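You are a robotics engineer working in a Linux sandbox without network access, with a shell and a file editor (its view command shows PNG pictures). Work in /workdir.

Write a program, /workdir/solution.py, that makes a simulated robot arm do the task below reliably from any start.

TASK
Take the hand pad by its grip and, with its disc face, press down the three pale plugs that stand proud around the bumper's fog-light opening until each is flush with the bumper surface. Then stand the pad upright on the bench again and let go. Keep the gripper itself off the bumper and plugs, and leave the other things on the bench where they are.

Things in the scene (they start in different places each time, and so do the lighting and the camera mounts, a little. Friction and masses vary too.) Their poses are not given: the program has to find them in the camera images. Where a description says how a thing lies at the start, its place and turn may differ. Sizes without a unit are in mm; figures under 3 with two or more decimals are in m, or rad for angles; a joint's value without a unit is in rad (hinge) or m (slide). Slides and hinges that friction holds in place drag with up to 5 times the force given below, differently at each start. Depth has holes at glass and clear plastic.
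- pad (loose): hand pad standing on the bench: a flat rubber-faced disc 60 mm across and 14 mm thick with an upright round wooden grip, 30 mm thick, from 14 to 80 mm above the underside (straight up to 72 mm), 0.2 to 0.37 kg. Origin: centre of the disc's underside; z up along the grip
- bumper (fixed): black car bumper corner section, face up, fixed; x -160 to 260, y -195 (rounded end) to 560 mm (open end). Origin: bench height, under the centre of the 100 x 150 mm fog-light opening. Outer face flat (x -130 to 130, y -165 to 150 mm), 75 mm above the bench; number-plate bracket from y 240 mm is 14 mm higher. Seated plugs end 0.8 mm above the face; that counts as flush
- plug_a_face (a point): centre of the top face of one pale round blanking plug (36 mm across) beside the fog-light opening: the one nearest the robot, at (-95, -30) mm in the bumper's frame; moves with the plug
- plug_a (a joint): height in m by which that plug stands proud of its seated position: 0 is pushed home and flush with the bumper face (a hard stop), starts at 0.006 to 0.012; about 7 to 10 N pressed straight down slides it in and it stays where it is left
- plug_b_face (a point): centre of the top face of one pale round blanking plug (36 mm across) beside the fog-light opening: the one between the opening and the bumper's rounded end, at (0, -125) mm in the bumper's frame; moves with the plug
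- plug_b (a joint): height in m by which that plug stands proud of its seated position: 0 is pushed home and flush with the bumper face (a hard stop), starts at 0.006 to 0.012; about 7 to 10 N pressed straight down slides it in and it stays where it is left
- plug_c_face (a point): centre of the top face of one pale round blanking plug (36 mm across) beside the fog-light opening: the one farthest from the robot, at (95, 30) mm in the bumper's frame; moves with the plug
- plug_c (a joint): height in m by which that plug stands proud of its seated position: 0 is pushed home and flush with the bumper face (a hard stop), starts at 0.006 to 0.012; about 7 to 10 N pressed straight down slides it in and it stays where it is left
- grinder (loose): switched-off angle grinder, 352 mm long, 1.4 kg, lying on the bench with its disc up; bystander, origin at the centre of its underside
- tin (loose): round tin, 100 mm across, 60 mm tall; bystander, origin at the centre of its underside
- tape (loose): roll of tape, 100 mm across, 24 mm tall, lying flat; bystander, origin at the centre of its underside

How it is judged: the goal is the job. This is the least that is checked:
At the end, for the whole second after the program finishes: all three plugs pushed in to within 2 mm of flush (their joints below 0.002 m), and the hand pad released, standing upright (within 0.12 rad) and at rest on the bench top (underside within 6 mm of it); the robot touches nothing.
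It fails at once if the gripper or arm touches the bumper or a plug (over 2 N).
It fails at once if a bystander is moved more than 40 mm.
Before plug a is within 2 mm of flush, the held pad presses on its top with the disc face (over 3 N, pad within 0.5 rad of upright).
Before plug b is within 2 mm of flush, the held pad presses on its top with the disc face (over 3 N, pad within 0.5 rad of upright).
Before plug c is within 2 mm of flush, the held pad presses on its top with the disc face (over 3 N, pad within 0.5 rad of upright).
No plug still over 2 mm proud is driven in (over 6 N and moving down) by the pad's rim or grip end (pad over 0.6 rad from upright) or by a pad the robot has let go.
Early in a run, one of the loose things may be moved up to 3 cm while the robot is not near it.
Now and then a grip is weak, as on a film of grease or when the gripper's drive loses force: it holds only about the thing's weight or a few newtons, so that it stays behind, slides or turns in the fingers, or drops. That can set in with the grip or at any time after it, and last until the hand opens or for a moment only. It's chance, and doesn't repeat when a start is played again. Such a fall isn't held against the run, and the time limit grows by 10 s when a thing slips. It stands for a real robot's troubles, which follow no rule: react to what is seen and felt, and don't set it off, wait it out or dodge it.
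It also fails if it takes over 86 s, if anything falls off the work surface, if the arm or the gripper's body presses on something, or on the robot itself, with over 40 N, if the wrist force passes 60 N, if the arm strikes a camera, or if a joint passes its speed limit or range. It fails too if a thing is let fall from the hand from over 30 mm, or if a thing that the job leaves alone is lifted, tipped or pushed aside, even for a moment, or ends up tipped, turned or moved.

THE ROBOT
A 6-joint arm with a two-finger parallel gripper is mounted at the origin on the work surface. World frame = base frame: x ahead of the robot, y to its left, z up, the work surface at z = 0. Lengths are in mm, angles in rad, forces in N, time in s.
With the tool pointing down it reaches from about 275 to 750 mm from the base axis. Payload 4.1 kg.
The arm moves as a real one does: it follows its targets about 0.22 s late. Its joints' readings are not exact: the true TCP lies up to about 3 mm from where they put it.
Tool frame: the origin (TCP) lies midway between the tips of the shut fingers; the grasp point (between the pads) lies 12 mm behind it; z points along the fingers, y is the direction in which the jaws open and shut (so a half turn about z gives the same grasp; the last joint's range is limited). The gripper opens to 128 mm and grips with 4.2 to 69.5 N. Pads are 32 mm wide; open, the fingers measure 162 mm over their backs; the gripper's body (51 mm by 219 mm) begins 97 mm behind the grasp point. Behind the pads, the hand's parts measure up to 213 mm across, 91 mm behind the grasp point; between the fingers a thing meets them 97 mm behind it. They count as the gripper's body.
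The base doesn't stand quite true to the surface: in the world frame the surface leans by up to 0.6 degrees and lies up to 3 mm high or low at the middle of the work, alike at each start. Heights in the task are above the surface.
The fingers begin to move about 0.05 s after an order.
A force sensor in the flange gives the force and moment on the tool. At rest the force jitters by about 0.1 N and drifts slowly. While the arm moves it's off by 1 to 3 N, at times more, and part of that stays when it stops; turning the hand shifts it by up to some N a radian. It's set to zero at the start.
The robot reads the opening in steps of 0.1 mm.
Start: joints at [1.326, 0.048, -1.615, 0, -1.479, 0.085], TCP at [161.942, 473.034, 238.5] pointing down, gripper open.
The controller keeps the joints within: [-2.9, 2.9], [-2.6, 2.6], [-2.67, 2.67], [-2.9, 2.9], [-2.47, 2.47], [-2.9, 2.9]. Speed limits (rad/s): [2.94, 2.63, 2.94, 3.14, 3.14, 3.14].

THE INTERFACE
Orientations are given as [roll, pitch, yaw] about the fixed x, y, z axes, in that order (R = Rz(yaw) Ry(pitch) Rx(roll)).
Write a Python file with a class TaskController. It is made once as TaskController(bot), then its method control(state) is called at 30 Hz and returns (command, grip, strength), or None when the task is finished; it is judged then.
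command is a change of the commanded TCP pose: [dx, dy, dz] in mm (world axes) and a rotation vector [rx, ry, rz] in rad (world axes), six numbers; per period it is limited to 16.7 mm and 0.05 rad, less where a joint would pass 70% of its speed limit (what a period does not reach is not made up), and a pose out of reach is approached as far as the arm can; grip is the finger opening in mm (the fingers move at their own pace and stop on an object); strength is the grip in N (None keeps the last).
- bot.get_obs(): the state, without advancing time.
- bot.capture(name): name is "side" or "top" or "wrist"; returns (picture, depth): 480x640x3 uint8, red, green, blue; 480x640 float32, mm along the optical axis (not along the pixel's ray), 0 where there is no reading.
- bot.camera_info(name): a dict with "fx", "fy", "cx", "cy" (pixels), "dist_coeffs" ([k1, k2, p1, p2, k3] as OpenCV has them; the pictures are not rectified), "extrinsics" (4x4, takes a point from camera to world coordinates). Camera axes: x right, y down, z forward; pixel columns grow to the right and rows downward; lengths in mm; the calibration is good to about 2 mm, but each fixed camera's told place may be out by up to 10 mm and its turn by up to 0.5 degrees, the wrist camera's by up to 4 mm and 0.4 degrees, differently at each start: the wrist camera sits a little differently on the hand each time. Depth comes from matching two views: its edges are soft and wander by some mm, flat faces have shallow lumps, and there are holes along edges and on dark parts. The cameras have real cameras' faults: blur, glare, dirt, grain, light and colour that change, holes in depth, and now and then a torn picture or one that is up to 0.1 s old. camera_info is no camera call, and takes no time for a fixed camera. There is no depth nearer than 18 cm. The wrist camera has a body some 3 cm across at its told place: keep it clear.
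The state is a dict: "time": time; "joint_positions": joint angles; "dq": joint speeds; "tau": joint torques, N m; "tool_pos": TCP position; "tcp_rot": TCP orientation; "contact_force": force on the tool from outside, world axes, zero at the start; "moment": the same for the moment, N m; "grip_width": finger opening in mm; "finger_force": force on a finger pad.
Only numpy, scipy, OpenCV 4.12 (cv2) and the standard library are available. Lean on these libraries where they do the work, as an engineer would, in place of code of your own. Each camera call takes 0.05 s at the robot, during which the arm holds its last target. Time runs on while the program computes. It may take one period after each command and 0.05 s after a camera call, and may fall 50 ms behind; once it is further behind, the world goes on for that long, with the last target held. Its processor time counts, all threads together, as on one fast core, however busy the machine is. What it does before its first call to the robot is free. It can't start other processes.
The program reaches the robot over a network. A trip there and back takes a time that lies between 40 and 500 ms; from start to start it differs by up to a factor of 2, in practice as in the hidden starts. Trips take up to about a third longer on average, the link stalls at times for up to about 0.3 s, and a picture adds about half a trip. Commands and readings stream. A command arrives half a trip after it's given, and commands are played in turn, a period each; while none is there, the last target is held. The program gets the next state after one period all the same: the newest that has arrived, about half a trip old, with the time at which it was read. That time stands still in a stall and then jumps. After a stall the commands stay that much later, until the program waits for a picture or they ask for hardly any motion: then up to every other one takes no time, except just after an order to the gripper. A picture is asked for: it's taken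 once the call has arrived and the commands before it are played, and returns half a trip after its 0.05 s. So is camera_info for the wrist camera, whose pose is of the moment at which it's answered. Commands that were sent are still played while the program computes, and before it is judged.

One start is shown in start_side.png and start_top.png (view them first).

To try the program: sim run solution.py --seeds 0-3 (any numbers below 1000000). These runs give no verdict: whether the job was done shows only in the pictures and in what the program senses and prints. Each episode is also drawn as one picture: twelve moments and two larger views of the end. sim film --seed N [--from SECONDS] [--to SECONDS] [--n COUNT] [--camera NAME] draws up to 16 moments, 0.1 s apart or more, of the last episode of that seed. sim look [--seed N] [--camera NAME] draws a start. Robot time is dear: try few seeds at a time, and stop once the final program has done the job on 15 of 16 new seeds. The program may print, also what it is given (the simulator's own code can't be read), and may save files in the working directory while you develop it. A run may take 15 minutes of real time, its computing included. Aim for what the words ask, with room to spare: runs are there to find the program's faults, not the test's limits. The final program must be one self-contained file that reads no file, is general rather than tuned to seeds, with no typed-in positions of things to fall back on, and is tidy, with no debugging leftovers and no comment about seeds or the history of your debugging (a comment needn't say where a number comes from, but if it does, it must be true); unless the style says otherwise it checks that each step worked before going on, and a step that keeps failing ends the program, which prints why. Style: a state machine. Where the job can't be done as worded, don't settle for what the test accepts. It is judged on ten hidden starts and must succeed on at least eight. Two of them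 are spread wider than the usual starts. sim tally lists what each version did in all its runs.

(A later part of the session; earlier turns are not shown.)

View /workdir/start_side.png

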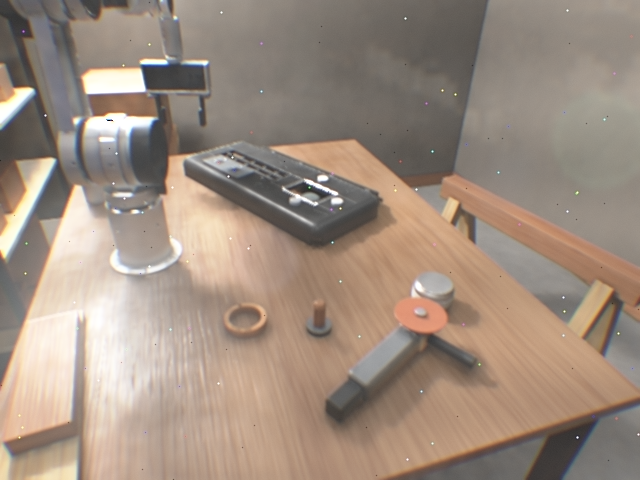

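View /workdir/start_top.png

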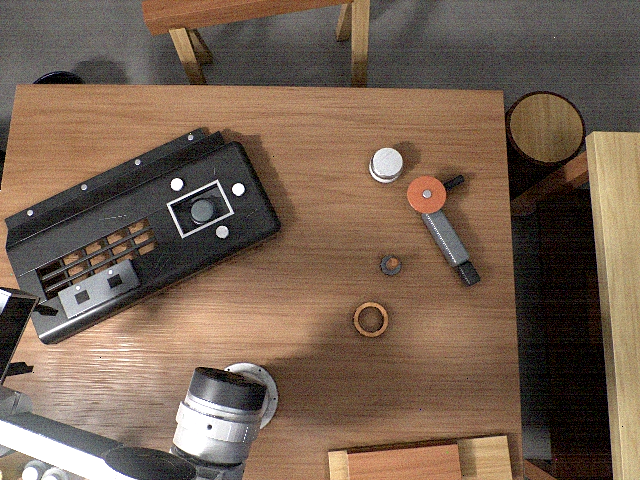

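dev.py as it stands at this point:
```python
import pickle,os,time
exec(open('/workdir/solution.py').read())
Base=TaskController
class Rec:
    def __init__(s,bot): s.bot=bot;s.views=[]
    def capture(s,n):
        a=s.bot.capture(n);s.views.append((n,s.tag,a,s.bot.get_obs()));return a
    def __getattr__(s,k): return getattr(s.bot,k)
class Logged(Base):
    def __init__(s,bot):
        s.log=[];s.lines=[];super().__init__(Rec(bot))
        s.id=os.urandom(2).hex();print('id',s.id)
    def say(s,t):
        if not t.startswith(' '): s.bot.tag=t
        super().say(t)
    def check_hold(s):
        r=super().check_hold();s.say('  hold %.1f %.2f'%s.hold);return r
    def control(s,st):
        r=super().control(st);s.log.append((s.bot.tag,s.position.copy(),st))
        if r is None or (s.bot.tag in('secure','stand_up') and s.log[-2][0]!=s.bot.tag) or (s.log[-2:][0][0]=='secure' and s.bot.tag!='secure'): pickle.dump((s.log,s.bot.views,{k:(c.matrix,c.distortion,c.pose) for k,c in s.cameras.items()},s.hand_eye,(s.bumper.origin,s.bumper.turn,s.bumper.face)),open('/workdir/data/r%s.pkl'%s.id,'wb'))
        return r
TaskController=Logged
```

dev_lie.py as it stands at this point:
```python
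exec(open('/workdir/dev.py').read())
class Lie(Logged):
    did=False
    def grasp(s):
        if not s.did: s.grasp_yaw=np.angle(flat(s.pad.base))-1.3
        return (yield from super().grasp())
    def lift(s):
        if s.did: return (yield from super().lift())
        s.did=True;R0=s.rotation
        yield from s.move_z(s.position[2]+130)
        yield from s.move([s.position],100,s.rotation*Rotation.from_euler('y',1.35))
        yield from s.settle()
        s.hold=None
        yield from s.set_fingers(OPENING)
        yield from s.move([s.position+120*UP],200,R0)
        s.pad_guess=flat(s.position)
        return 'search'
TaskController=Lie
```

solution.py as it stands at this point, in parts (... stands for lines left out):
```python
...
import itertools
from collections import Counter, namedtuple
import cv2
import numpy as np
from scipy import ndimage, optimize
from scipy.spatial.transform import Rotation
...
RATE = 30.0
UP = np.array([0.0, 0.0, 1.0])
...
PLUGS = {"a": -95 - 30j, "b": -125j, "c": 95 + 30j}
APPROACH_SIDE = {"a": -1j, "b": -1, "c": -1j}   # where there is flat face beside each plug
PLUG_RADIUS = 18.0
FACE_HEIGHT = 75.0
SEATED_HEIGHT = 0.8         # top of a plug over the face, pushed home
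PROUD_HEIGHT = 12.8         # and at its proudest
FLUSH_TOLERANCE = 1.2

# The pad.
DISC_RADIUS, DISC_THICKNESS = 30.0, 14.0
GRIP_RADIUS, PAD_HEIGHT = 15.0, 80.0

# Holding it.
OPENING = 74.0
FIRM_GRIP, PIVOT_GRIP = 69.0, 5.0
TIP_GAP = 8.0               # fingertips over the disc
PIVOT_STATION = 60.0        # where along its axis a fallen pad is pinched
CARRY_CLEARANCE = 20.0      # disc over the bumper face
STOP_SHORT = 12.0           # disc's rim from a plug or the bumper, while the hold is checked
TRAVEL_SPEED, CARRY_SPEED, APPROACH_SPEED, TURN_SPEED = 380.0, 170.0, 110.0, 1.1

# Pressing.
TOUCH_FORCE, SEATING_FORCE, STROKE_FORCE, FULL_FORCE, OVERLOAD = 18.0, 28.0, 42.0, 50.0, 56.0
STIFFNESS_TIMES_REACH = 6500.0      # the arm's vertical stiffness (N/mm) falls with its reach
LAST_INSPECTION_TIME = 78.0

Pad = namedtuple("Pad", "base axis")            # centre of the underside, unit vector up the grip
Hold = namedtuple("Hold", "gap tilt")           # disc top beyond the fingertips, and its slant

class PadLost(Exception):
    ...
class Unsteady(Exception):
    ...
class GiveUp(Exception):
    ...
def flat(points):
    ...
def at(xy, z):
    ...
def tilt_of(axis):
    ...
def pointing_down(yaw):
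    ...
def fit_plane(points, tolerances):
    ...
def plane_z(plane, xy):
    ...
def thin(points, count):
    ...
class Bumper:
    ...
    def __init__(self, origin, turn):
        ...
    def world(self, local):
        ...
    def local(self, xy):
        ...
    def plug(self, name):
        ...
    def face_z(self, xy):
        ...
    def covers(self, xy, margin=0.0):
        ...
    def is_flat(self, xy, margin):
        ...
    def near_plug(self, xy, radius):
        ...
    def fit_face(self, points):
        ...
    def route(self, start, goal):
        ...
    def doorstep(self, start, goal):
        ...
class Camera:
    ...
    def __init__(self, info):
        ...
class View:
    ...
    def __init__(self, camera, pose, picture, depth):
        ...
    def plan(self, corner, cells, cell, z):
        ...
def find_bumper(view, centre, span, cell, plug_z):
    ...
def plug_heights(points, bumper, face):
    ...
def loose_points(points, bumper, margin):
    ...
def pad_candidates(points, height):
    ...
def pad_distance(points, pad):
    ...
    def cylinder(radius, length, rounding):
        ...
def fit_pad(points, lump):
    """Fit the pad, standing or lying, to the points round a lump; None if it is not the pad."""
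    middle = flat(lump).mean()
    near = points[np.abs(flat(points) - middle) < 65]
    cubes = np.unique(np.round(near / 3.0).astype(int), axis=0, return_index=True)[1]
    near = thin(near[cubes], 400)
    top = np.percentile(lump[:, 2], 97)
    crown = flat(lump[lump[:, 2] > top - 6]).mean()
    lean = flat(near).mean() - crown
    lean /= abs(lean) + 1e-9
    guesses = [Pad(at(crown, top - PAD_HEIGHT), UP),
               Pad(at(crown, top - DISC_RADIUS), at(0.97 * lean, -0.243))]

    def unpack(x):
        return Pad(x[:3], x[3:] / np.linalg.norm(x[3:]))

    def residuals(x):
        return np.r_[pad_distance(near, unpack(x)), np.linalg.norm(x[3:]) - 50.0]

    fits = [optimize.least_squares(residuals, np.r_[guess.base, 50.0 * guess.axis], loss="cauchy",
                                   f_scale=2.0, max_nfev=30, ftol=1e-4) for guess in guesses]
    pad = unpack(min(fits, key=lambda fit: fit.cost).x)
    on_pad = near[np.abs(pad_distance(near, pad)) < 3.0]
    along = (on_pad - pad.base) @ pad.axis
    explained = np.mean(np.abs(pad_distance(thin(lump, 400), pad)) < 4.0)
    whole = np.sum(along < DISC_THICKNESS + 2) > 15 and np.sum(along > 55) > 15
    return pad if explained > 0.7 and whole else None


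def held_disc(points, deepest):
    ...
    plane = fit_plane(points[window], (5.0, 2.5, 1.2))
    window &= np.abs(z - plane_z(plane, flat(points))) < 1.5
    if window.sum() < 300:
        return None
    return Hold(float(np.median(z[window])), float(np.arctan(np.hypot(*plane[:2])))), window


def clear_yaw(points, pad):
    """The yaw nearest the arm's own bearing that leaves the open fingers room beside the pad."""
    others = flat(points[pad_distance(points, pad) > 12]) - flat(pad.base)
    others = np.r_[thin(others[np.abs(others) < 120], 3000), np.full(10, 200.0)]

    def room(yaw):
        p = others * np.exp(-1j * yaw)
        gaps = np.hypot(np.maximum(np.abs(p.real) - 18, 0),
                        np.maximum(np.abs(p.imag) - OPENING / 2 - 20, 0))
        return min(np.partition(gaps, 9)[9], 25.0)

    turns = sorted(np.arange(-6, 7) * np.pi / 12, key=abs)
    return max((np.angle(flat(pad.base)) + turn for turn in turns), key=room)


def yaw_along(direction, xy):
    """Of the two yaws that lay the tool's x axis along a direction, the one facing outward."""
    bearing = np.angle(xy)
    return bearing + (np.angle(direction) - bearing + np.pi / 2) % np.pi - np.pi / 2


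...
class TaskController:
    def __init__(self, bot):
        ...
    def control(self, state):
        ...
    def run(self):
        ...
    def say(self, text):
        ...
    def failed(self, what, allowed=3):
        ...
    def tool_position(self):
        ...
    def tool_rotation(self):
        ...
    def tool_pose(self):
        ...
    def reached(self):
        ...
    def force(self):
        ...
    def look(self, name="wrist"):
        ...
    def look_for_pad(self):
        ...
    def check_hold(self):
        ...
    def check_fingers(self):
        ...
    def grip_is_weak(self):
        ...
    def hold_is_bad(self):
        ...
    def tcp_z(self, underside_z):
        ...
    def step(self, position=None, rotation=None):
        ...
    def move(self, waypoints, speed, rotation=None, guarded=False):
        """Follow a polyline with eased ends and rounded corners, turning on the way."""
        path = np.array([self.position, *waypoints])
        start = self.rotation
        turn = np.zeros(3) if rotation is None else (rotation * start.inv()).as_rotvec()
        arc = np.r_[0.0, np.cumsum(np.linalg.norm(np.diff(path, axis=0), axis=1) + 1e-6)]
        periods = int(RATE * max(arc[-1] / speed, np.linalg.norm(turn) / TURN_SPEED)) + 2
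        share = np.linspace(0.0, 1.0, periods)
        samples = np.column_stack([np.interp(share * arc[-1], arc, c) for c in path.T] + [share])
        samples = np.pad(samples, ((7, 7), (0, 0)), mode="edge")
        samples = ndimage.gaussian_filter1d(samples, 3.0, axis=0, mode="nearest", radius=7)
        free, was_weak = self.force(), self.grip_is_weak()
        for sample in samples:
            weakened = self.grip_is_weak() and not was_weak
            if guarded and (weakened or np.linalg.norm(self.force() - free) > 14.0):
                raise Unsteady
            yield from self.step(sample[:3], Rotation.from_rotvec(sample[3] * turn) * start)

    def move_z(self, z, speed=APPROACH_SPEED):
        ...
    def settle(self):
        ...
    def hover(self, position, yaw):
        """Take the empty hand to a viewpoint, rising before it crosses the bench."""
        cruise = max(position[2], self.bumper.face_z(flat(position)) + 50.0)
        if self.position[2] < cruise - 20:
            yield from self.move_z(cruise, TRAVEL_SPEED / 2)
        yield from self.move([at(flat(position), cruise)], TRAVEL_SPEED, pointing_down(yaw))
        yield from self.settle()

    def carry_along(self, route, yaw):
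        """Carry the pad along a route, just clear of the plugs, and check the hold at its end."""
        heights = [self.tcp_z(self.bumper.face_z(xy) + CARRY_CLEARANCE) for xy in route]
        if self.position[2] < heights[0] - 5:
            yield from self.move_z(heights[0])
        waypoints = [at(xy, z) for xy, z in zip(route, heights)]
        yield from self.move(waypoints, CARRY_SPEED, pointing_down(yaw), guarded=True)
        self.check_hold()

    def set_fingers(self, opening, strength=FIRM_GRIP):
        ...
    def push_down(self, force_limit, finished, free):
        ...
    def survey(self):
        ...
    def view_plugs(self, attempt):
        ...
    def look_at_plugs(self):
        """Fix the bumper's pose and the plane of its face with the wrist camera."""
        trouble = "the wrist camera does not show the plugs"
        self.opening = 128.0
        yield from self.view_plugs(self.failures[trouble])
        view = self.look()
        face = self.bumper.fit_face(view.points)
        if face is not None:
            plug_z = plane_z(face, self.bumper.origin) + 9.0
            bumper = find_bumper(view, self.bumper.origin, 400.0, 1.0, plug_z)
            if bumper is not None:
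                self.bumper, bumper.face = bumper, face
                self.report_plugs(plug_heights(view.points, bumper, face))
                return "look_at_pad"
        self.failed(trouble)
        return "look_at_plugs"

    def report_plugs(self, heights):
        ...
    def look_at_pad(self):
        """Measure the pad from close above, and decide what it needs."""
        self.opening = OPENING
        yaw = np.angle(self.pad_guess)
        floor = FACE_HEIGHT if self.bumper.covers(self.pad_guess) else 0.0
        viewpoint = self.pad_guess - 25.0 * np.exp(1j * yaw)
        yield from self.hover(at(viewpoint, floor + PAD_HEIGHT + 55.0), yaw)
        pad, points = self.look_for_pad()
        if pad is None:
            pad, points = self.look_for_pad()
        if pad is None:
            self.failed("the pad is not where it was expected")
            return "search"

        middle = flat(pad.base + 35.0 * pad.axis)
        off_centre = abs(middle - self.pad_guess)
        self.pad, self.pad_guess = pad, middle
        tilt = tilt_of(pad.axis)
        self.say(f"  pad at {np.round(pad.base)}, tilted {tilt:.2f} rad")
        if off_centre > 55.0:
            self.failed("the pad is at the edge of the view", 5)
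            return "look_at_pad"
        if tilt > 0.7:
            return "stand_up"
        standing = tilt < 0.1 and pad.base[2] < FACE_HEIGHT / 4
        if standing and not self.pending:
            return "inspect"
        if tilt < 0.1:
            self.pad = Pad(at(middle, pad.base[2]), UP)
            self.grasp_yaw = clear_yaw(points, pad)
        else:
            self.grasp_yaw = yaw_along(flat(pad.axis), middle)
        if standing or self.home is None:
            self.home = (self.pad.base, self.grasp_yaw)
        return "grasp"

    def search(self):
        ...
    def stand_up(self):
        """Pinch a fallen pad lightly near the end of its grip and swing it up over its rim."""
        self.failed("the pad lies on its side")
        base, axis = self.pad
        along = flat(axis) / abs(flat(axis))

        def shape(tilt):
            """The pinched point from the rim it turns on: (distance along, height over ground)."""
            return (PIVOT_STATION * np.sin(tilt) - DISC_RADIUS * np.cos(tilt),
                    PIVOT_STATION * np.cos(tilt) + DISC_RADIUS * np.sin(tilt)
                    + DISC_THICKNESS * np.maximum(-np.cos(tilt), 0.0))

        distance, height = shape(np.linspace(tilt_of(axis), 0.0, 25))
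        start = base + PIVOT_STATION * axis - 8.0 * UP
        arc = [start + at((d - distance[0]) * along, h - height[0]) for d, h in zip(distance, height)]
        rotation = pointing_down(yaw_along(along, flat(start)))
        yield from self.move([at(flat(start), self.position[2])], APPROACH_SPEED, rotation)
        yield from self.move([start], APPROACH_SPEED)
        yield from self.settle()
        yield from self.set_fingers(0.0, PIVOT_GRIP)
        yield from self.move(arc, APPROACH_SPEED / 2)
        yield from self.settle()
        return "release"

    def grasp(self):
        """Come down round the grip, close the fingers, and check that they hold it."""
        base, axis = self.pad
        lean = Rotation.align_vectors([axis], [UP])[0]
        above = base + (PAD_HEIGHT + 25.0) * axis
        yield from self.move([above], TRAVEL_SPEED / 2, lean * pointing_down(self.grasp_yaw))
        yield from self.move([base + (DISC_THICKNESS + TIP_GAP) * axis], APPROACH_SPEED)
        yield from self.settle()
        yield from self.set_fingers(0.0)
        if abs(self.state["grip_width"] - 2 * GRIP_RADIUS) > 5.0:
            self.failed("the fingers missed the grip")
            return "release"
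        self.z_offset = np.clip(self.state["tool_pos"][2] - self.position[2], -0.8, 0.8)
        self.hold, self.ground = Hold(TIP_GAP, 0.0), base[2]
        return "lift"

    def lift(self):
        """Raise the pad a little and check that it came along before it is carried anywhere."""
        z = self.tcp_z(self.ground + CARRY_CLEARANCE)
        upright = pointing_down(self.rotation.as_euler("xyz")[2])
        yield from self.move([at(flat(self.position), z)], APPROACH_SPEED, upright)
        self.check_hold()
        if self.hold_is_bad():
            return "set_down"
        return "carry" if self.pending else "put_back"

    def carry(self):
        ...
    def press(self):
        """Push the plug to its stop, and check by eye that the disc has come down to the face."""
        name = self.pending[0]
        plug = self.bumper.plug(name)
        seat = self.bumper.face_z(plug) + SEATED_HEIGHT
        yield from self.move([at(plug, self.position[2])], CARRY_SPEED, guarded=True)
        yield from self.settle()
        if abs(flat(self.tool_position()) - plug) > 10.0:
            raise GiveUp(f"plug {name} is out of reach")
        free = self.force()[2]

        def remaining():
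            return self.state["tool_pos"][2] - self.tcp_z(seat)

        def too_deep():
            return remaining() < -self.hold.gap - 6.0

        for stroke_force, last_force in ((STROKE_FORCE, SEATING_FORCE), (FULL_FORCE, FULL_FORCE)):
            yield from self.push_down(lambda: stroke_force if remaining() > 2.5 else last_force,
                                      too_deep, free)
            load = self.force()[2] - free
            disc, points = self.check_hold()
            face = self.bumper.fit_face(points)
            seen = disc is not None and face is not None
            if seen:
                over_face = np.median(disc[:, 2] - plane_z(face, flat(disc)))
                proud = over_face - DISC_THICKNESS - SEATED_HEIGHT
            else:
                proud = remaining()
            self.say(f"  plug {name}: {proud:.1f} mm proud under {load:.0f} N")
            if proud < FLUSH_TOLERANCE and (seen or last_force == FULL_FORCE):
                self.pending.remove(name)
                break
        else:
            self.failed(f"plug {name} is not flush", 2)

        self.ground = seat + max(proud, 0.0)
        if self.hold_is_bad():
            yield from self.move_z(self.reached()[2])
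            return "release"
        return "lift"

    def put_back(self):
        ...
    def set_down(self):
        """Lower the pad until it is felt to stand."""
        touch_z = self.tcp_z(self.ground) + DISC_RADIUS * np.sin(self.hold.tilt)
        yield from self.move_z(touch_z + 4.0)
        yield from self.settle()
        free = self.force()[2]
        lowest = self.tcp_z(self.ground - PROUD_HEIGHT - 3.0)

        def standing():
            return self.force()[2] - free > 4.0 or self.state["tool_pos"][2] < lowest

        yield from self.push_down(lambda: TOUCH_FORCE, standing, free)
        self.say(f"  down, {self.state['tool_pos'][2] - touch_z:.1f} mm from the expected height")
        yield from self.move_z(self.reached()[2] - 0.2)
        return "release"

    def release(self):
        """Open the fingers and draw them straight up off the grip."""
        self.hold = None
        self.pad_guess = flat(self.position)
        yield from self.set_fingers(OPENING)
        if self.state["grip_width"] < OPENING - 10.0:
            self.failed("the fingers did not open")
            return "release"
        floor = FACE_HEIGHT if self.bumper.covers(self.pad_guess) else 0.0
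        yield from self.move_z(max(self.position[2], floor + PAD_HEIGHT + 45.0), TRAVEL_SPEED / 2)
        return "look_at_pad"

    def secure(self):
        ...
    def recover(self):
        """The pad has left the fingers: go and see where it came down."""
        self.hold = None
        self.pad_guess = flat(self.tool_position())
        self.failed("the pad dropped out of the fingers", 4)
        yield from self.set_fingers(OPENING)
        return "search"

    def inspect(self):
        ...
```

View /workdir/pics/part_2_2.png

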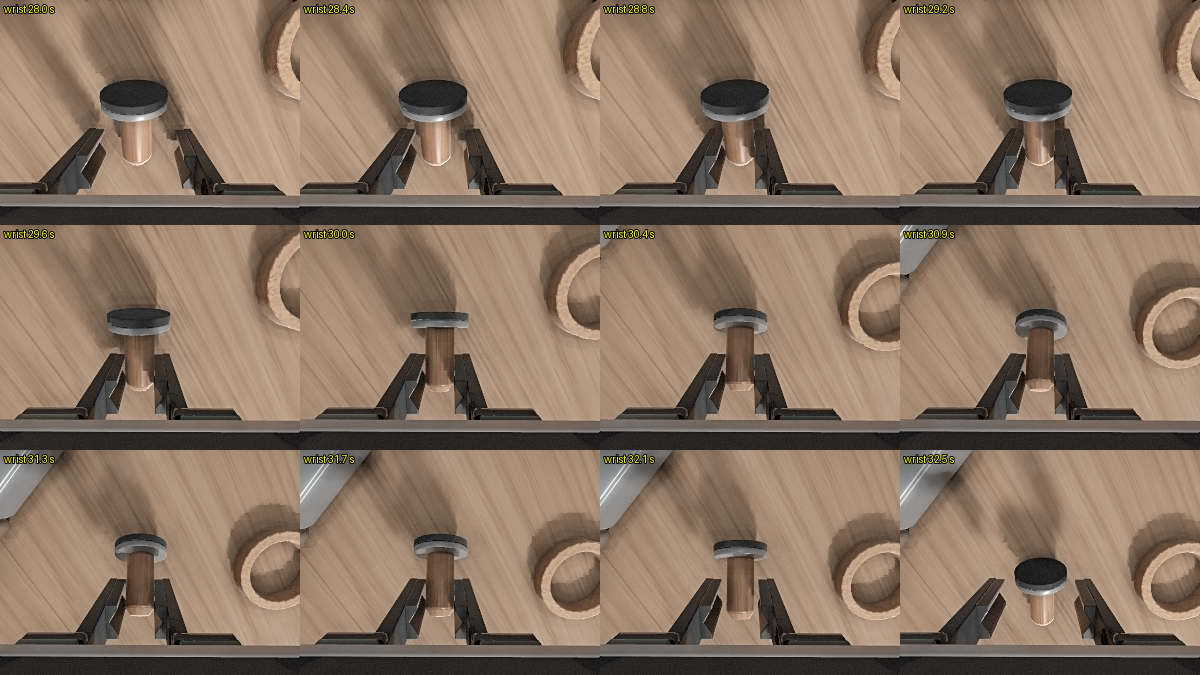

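```bash
cd /workdir; python3 - <<'E'
exec(open('ed.py').read())
rep("PIVOT_GRIP = 69.0, 5.0","PIVOT_GRIP = 69.0, 4.5")
rep("PIVOT_STATION = 60.0        # where along its axis a fallen pad is pinched\n","PIVOT_STATION = 65.0        # where along its axis a fallen pad is pinched\nPIVOT_LEAN = 0.5            # how far the hand turns with it as it is stood up\n")
rep("380.0, 170.0, 110.0, 1.1","400.0, 200.0, 140.0, 1.3")
rep("18.0, 28.0, 42.0, 50.0, 56.0","18.0, 28.0, 44.0, 50.0, 56.0")
rep("explained > 0.7","explained > 0.94")
between("def clear_yaw","def yaw_along",'''def clear_yaw(points, pad, preferred):
    """The yaw nearest the preferred one that leaves the open fingers room beside the pad."""
    strays = 40
    points = points[(points[:, 2] > pad.base[2] + 8) & (pad_distance(points, pad) > 12)]
    others = flat(points) - flat(pad.base)
    others = np.r_[others[np.abs(others) < 120], np.full(strays + 1, 200.0)]

    def room(yaw):
        p = others * np.exp(-1j * yaw)
        gaps = np.hypot(np.maximum(np.abs(p.real) - 18, 0),
                        np.maximum(np.abs(p.imag) - OPENING / 2 - 20, 0))
        return min(np.partition(gaps, strays)[strays], 22.0)

    turns = sorted(np.arange(-6, 7) * np.pi / 12, key=abs)
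    return max((yaw_along(np.exp(1j * (preferred + turn)), flat(pad.base)) for turn in turns),
               key=room)


''')
rep("""        samples = np.pad(samples, ((7, 7), (0, 0)), mode="edge")
        samples = ndimage.gaussian_filter1d(samples, 3.0, axis=0, mode="nearest", radius=7)
""","""        samples = np.pad(samples, ((5, 5), (0, 0)), mode="edge")
        samples = ndimage.gaussian_filter1d(samples, 2.5, axis=0, mode="nearest", radius=5)
""")
between("    def hover","    def carry_along",'''    def yaw(self):
        return self.rotation.as_euler("xyz")[2]

    def clear_height(self, xy):
        """A height at which the fingertips pass over the pad, whatever it stands on near here."""
        return PAD_HEIGHT + 50.0 + (FACE_HEIGHT if self.bumper.covers(xy, 40.0) else 0.0)

    def hover(self, position, yaw):
        """Take the empty hand to a viewpoint, rising clear of the pad first."""
        clear = self.clear_height(flat(self.position))
        if self.position[2] < clear - 25.0:
            yield from self.move_z(clear, CARRY_SPEED)
        rotation = pointing_down(yaw)
        if (np.linalg.norm(position - self.position) > 25.0
                or (rotation * self.rotation.inv()).magnitude() > 0.02):
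            yield from self.move([position], TRAVEL_SPEED, rotation)
        yield from self.settle()

''')
rep("yield from self.move_z(heights[0])","yield from self.move_z(heights[0], CARRY_SPEED)")
between("        yaw = np.angle(self.pad_guess)\n        floor","        pad, points = self.look_for_pad()","""        yaw = self.yaw() if abs(flat(self.position) - self.pad_guess) < 80 else np.angle(self.pad_guess)
        viewpoint = self.pad_guess - 20.0 * np.exp(1j * yaw)
        yield from self.hover(at(viewpoint, self.clear_height(self.pad_guess)), yaw)
""")
rep("clear_yaw(points, pad)\n","clear_yaw(points, pad, yaw)\n")
between("        distance, height = shape(","        return \"release\"",'''        distance, height = shape(np.linspace(tilt_of(axis), 0.0, 25))
        start = base + PIVOT_STATION * axis - 8.0 * UP
        arc = [start + at((d - distance[0]) * along, h - height[0]) for d, h in zip(distance, height)]
        rotation = pointing_down(yaw_along(along, flat(start)))
        lean = Rotation.from_rotvec(at(-1j * PIVOT_LEAN * along, 0.0))
        yield from self.move([at(flat(start), start[2] + 75.0)], CARRY_SPEED, rotation)
        yield from self.move([start], APPROACH_SPEED)
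        yield from self.settle()
        yield from self.set_fingers(0.0, PIVOT_GRIP)
        yield from self.move(arc, APPROACH_SPEED / 2, lean * rotation)
        yield from self.settle()
''')
rep("yield from self.move([above], TRAVEL_SPEED / 2,","yield from self.move([above], CARRY_SPEED,")
rep("""        upright = pointing_down(self.rotation.as_euler("xyz")[2])
        yield from self.move([at(flat(self.position), z)], APPROACH_SPEED, upright)
""","""        yield from self.move([at(flat(self.position), z)], APPROACH_SPEED, pointing_down(self.yaw()))
""")
between("        yield from self.move([at(plug, self.position[2])]","        def remaining",'''        free = self.force()[2]
        approach = [at(plug, self.position[2]), at(plug, self.tcp_z(seat + PROUD_HEIGHT + 1.0))]
        yield from self.move(approach, APPROACH_SPEED, guarded=True)

''')
rep("""            load = self.force()[2] - free
            disc,""","""            if abs(flat(self.tool_position()) - plug) > 10.0:
                self.position = self.reached()
                raise GiveUp(f"plug {name} is out of reach")
            load = self.force()[2] - free
            disc,""")
rep("yield from self.move_z(touch_z + 4.0)","yield from self.move_z(touch_z + 2.0)")
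rep("        yield from self.move_z(self.reached()[2] - 0.2)\n","        yield from self.step(at(flat(self.position), self.reached()[2] - 0.2))\n")
rep("""            yield from self.move_z(self.reached()[2])
""","""            yield from self.move_z(self.reached()[2])
            yield from self.settle()
""")
between("        floor = FACE_HEIGHT if self.bumper.covers(self.pad_guess) else 0.0\n        yield from self.move_z(max","        return \"look_at_pad\"","")
rep('"""Open the fingers and draw them straight up off the grip."""','"""Open the fingers; the look at the pad that follows draws them straight up off it."""')
rep("""        yield from self.set_fingers(OPENING)
        if self""","""        yield from self.set_fingers(OPENING, self.strength)
        if self""")
rep("""        yield from self.set_fingers(OPENING)
        return "search\"""","""        yield from self.set_fingers(OPENING)
        return "look_at_pad\"""")
save()
s=open('dev_lie.py').read().replace("return 'search'","return 'look_at_pad'")
open('dev_lie.py','w').write(s)
E
sed -i 's/        r=super().check_hold();s.say.*/        return super().check_hold()/' dev.py
sim run dev_lie.py --seeds 2-3; sim run dev.py --seeds 6-9
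```

```text
seed 2: stopped at 86.00 s: out of time (86.0 s, 0.25 s of it while the program computed)
  peaks (forces smoothed over 0.04 s; joint_speed as a share of its limit): {'wrist_N': 8.18, 'joint_speed': 0.41}
  printed:
    id 03d8
      0.2 s  survey
      0.6 s  look_at_plugs
      3.7 s    proud by a: 7.8 mm, b: 9.1 mm, c: 11.4 mm
      3.7 s  look_at_pad
      6.6 s    pad at [ 415. -403.    3.], tilted 0.01 rad
      6.6 s  grasp
     10.1 s  lift
     15.9 s  look_at_pad
     17.8 s    pad at [ 430. -368.   35.], tilted 1.82 rad
     17.8 s    the pad is at the edge of the view
     17.8 s  look_at_pad
     19.8 s    pad at [ 430. -367.   36.], tilted 1.82 rad
     19.8 s  stand_up
     19.8 s    the pad lies on its side
     25.4 s  release
     26.0 s  look_at_pad
     28.6 s    pad at [ 408. -401.    4.], tilted 0.02 rad
     28.6 s  grasp
     31.3 s  lift
     32.2 s    disc moved 27 mm and 0.00 rad in the fingers, which grip with 69 N
     32.2 s    the grip did not hold
     32.2 s  set_down
     38.2 s    down, -15.9 mm from the expected height
     38.2 s  release
     38.8 s  look_at_pad
     40.7 s    pad at [ 407. -400.    4.], tilted 0.02 rad
     40.7 s  grasp
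     45.5 s  lift
     46.4 s    disc moved 27 mm and 0.00 rad in the fingers, which grip with 69 N
     46.4 s    the grip did not hold
     46.4 s  set_down
     52.4 s    down, -15.9 mm from the expected height
     52.5 s  release
     53.0 s  look_at_pad
     54.9 s    pad at [ 401. -404.    4.], tilted 0.01 rad
     54.9 s  grasp
     57.6 s  lift
     58.5 s    disc moved 27 mm and 0.00 rad in the fingers, which grip with 69 N
     58.5 s    the grip did not hold
     58.5 s  set_down
     64.7 s    down, -15.9 mm from the expected height
     64.8 s  release
     65.3 s  look_at_pad
     67.2 s    pad at [ 400. -404.    3.], tilted 0.02 rad
     67.2 s  grasp
     69.8 s  lift
     70.7 s    disc moved 27 mm and 0.00 rad in the fingers, which grip with 69 N
     70.7 s    the grip did not hold
     70.7 s  set_down
     76.8 s    down, -15.9 mm from the expected height
     76.9 s  release
     77.4 s  look_at_pad
     79.3 s    pad at [ 400. -402.    4.], tilted 0.01 rad
     79.3 s  grasp
     82.0 s  lift
     82.9 s    disc moved 27 mm and 0.00 rad in the fingers, which grip with 69 N
     82.9 s    the grip did not hold
     82.9 s  set_down
seed 3: stopped at 86.00 s: out of time (86.0 s, 0.18 s of it while the program computed)
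  peaks (forces smoothed over 0.04 s; joint_speed as a share of its limit): {'wrist_N': 9.13, 'joint_speed': 0.47}
  printed:
    id 4b22
      0.1 s  survey
      0.5 s  look_at_plugs
      3.4 s    proud by a: 6.4 mm, b: 11.8 mm, c: 7.7 mm
      3.4 s  look_at_pad
      5.9 s    pad at [ 339. -298.    5.], tilted 0.00 rad
      5.9 s  grasp
      9.4 s  lift
     15.1 s  look_at_pad
     16.9 s    pad at [ 357. -257.   37.], tilted 1.82 rad
     16.9 s    the pad is at the edge of the view
     16.9 s  look_at_pad
     18.4 s    pad at [ 357. -257.   37.], tilted 1.81 rad
     18.4 s  stand_up
     18.4 s    the pad lies on its side
     23.9 s  release
     24.4 s  look_at_pad
     27.0 s    pad at [ 339. -292.    6.], tilted 0.00 rad
     27.0 s  grasp
     29.6 s  lift
     30.4 s    disc moved 28 mm and 0.00 rad in the fingers, which grip with 69 N
     30.4 s    the grip did not hold
     30.4 s  set_down
     37.1 s    down, -16.0 mm from the expected height
     37.2 s  release
     37.7 s  look_at_pad
     39.5 s    pad at [ 341. -293.    5.], tilted 0.00 rad
     39.5 s  grasp
     42.1 s  lift
     43.0 s    disc moved 28 mm and 0.01 rad in the fingers, which grip with 69 N
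     43.0 s    the grip did not hold
     43.0 s  set_down
     49.8 s    down, -16.0 mm from the expected height
     49.9 s  release
     50.4 s  look_at_pad
     52.1 s    pad at [ 342. -293.    6.], tilted 0.01 rad
     52.1 s  grasp
     54.7 s  lift
     55.6 s    disc moved 28 mm and 0.01 rad in the fingers, which grip with 69 N
     55.6 s    the grip did not hold
     55.6 s  set_down
     62.4 s    down, -16.0 mm from the expected height
     62.5 s  release
     63.0 s  look_at_pad
     64.8 s    pad at [ 343. -294.    6.], tilted 0.00 rad
     64.8 s  grasp
     67.4 s  lift
     68.2 s    disc moved 27 mm and 0.00 rad in the fingers, which grip with 69 N
     68.2 s    the grip did not hold
     68.2 s  set_down
     75.1 s    down, -16.0 mm from the expected height
     75.1 s  release
     75.6 s  look_at_pad
     77.4 s    pad at [ 344. -294.    6.], tilted 0.00 rad
     77.4 s  grasp
     80.0 s  lift
     80.8 s    disc moved 27 mm and 0.00 rad in the fingers, which grip with 69 N
     80.8 s    the grip did not hold
     80.8 s  set_down
seed 2 drawn, picture: /workdir/pics/film_16_2.png
seed 3 drawn, picture: /workdir/pics/film_16_3.png
2 run
seed 6: ran (71.52 s, 0.25 s of it while the program computed)
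  peaks (forces smoothed over 0.04 s; joint_speed as a share of its limit): {'wrist_N': 15.89, 'joint_speed': 0.29}
  printed:
    id cfaa
      0.1 s  survey
      0.5 s  look_at_plugs
      3.3 s    proud by a: 9.7 mm, b: 6.6 mm, c: 7.1 mm
      3.3 s  look_at_pad
      6.1 s    pad at [ 556. -309.    6.], tilted 0.01 rad
      6.1 s  grasp
      8.9 s  lift
      9.8 s    disc moved 27 mm and 0.01 rad in the fingers, which grip with 69 N
      9.8 s    the grip did not hold
      9.8 s  set_down
     15.3 s    down, -16.2 mm from the expected height
     15.3 s  release
     15.9 s  look_at_pad
     17.6 s    pad at [ 555. -309.    6.], tilted 0.01 rad
     17.6 s  grasp
     20.3 s  lift
     21.2 s    disc moved 26 mm and 0.01 rad in the fingers, which grip with 69 N
     21.2 s    the grip did not hold
     21.2 s  set_down
     26.2 s    down, -16.0 mm from the expected height
     26.2 s  release
     26.8 s  look_at_pad
     28.5 s    pad at [ 554. -308.    6.], tilted 0.00 rad
     28.5 s  grasp
     31.1 s  lift
     32.0 s    disc moved 27 mm and 0.01 rad in the fingers, which grip with 6 N
     32.0 s    the grip did not hold
     32.0 s  set_down
     37.1 s    down, -16.2 mm from the expected height
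     37.2 s  release
     37.7 s  look_at_pad
     39.5 s    pad at [ 554. -307.    6.], tilted 0.00 rad
     39.5 s  grasp
     42.2 s  lift
     43.0 s    disc moved 26 mm and 0.01 rad in the fingers, which grip with 69 N
     43.0 s    the grip did not hold
     43.0 s  set_down
     48.4 s    down, -16.0 mm from the expected height
     48.4 s  release
     49.0 s  look_at_pad
     50.8 s    pad at [ 553. -307.    6.], tilted 0.01 rad
     50.8 s  grasp
     53.3 s  lift
     54.1 s    disc moved 27 mm and 0.00 rad in the fingers, which grip with 69 N
     54.1 s    the grip did not hold
     54.1 s  set_down
     59.2 s    down, -16.1 mm from the expected height
     59.2 s  release
     59.7 s  look_at_pad
     61.5 s    pad at [ 551. -307.    6.], tilted 0.00 rad
     61.5 s  grasp
     64.1 s  lift
     65.0 s    disc moved 26 mm and 0.00 rad in the fingers, which grip with 69 N
     65.0 s  STOPPED: the grip did not hold, 6 times
     65.0 s  put_back
     66.6 s  set_down
     69.5 s    down, -0.8 mm from the expected height
     69.5 s  release
seed 7: ran (84.51 s, 0.25 s of it while the program computed)
  peaks (forces smoothed over 0.04 s; joint_speed as a share of its limit): {'wrist_N': 26.37, 'joint_speed': 0.34}
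  printed:
    id 1fb2
      0.1 s  survey
      0.4 s  look_at_plugs
      3.1 s    proud by a: 7.3 mm, b: 6.9 mm, c: 9.7 mm
      3.1 s  look_at_pad
      5.7 s    pad at [ 475. -312.    5.], tilted 0.01 rad
      5.7 s  grasp
      8.3 s  lift
      9.1 s  carry
     13.2 s  press
     17.9 s    plug a: -0.2 mm proud under 22 N
     17.9 s  lift
     18.7 s    disc moved 28 mm and 0.01 rad in the fingers, which grip with 69 N
     18.7 s    the grip did not hold
     18.7 s  set_down
     25.1 s    down, -16.1 mm from the expected height
     25.2 s  release
     25.7 s  look_at_pad
     27.2 s    pad at [417. 132.  81.], tilted 0.00 rad
     27.2 s  grasp
     30.1 s  lift
     30.9 s  carry
     32.1 s  press
     36.2 s    plug b: -0.3 mm proud under 26 N
     36.2 s  lift
     37.0 s    disc moved 28 mm and 0.00 rad in the fingers, which grip with 69 N
     37.0 s    the grip did not hold
     37.0 s  set_down
     42.5 s    down, -15.9 mm from the expected height
     42.6 s  release
     43.1 s  look_at_pad
     45.0 s    pad at [478.  14.  81.], tilted 0.01 rad
     45.0 s  grasp
     47.5 s  lift
     48.3 s  carry
     49.8 s  press
     53.6 s    plug c: -0.3 mm proud under 23 N
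     53.6 s  lift
     54.4 s    disc moved 28 mm and 0.01 rad in the fingers, which grip with 69 N
     54.4 s    the grip did not hold
     54.4 s  set_down
     59.0 s    down, -16.2 mm from the expected height
     59.0 s  release
     59.5 s  look_at_pad
     61.2 s    pad at [615. 135.  81.], tilted 0.00 rad
     61.2 s  grasp
     64.1 s  lift
     64.9 s    disc moved 27 mm and 0.00 rad in the fingers, which grip with 69 N
     64.9 s    the grip did not hold
     64.9 s  set_down
     69.4 s    down, -15.9 mm from the expected height
     69.4 s  release
     69.9 s  look_at_pad
     71.6 s    pad at [615. 137.  81.], tilted 0.01 rad
     71.6 s  grasp
     74.3 s  lift
     75.1 s  put_back
     78.0 s  set_down
     80.8 s    down, -1.6 mm from the expected height
     80.8 s  release
     81.3 s  look_at_pad
     83.0 s    pad at [ 477. -311.    5.], tilted 0.01 rad
     83.0 s  inspect
     83.0 s    proud by a: unseen, b: unseen, c: unseen
     83.0 s  DONE: the plugs are flush and the pad stands on the bench
seed 8: stopped at 86.00 s: out of time (86.0 s, 0.23 s of it while the program computed)
  peaks (forces smoothed over 0.04 s; joint_speed as a share of its limit): {'wrist_N': 26.71, 'joint_speed': 0.34}
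  printed:
    id e401
      0.1 s  survey
      0.4 s  look_at_plugs
      3.0 s    proud by a: 11.5 mm, b: 6.9 mm, c: 8.3 mm
      3.0 s  look_at_pad
      5.7 s    pad at [ 522. -311.    5.], tilted 0.01 rad
      5.7 s  grasp
      8.3 s  lift
      9.1 s  carry
     13.3 s  press
     18.5 s    plug a: -0.2 mm proud under 23 N
     18.5 s  lift
     19.3 s    disc moved 28 mm and 0.00 rad in the fingers, which grip with 69 N
     19.3 s    the grip did not hold
     19.3 s  set_down
     25.8 s    down, -16.0 mm from the expected height
     25.9 s  release
     26.3 s  look_at_pad
     28.0 s    pad at [392. 148.  81.], tilted 0.01 rad
     28.0 s  grasp
     30.9 s  lift
     31.7 s  carry
     32.9 s  press
     37.3 s    plug b: -0.2 mm proud under 28 N
     37.3 s  lift
     38.1 s    disc moved 28 mm and 0.00 rad in the fingers, which grip with 69 N
     38.1 s    the grip did not hold
     38.1 s  set_down
     43.6 s    down, -15.8 mm from the expected height
     43.7 s  release
     44.1 s  look_at_pad
     45.7 s    pad at [458.  33.  81.], tilted 0.00 rad
     45.7 s  grasp
     48.3 s  lift
     49.1 s  carry
     50.6 s  press
     54.3 s    plug c: -0.1 mm proud under 26 N
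     54.3 s  lift
     55.1 s    disc moved 28 mm and 0.00 rad in the fingers, which grip with 69 N
     55.1 s    the grip did not hold
     55.1 s  set_down
     59.7 s    down, -15.9 mm from the expected height
     59.7 s  release
     60.2 s  look_at_pad
     61.8 s    pad at [591. 157.  81.], tilted 0.01 rad
     61.8 s  grasp
     64.3 s  lift
     65.0 s    disc moved 27 mm and 0.00 rad in the fingers, which grip with 69 N
     65.0 s    the grip did not hold
     65.0 s  set_down
     69.6 s    down, -15.9 mm from the expected height
     69.6 s  release
     70.1 s  look_at_pad
     71.8 s    pad at [590. 158.  81.], tilted 0.00 rad
     71.8 s  grasp
     74.4 s  lift
     75.2 s    disc moved 27 mm and 0.00 rad in the fingers, which grip with 69 N
     75.2 s    the grip did not hold
     75.2 s  set_down
     79.7 s    down, -15.9 mm from the expected height
     79.8 s  release
     80.3 s  look_at_pad
     82.0 s    pad at [589. 159.  81.], tilted 0.01 rad
     82.0 s  grasp
     84.8 s  lift
     85.5 s  put_back
seed 9: ran (71.99 s, 0.19 s of it while the program computed)
  peaks (forces smoothed over 0.04 s; joint_speed as a share of its limit): {'wrist_N': 14.71, 'joint_speed': 0.3}
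  printed:
    id e68f
      0.2 s  survey
      0.5 s  look_at_plugs
      3.5 s    proud by a: 7.3 mm, b: 10.4 mm, c: 11.9 mm
      3.5 s  look_at_pad
      5.8 s    pad at [ 544. -199.    4.], tilted 0.01 rad
      5.8 s  grasp
      8.5 s  lift
      9.3 s    disc moved 27 mm and 0.00 rad in the fingers, which grip with 69 N
      9.3 s    the grip did not hold
      9.3 s  set_down
     15.0 s    down, -15.9 mm from the expected height
     15.0 s  release
     15.6 s  look_at_pad
     17.2 s    pad at [ 543. -200.    5.], tilted 0.00 rad
     17.2 s  grasp
     19.9 s  lift
     20.7 s    disc moved 27 mm and 0.00 rad in the fingers, which grip with 69 N
     20.7 s    the grip did not hold
     20.7 s  set_down
     26.0 s    down, -15.9 mm from the expected height
     26.0 s  release
     26.5 s  look_at_pad
     28.2 s    pad at [ 542. -200.    4.], tilted 0.01 rad
     28.2 s  grasp
     31.0 s  lift
     31.8 s    disc moved 27 mm and 0.00 rad in the fingers, which grip with 69 N
     31.8 s    the grip did not hold
     31.8 s  set_down
     37.2 s    down, -16.0 mm from the expected height
     37.2 s  release
     37.8 s  look_at_pad
     39.5 s    pad at [ 541. -200.    5.], tilted 0.01 rad
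     39.5 s  grasp
     42.2 s  lift
     43.1 s    disc moved 27 mm and 0.00 rad in the fingers, which grip with 69 N
     43.1 s    the grip did not hold
     43.1 s  set_down
     48.4 s    down, -15.8 mm from the expected height
     48.5 s  release
     49.0 s  look_at_pad
     50.7 s    pad at [ 539. -200.    5.], tilted 0.00 rad
     50.7 s  grasp
     53.3 s  lift
     54.2 s    disc moved 27 mm and 0.00 rad in the fingers, which grip with 69 N
     54.2 s    the grip did not hold
     54.2 s  set_down
     59.5 s    down, -15.9 mm from the expected height
     59.5 s  release
     60.1 s  look_at_pad
     61.8 s    pad at [ 538. -201.    4.], tilted 0.01 rad
     61.8 s  grasp
     64.5 s  lift
     65.3 s    disc moved 27 mm and 0.00 rad in the fingers, which grip with 69 N
     65.3 s  STOPPED: the grip did not hold, 6 times
     65.3 s  put_back
     66.9 s  set_down
     70.0 s    down, -1.3 mm from the expected height
     70.0 s  release
seed 6 drawn, picture: /workdir/pics/film_20_6.png
seed 7 drawn, picture: /workdir/pics/film_20_7.png
seed 8 drawn, picture: /workdir/pics/film_20_8.png
seed 9 drawn, picture: /workdir/pics/film_20_9.png
4 run
```

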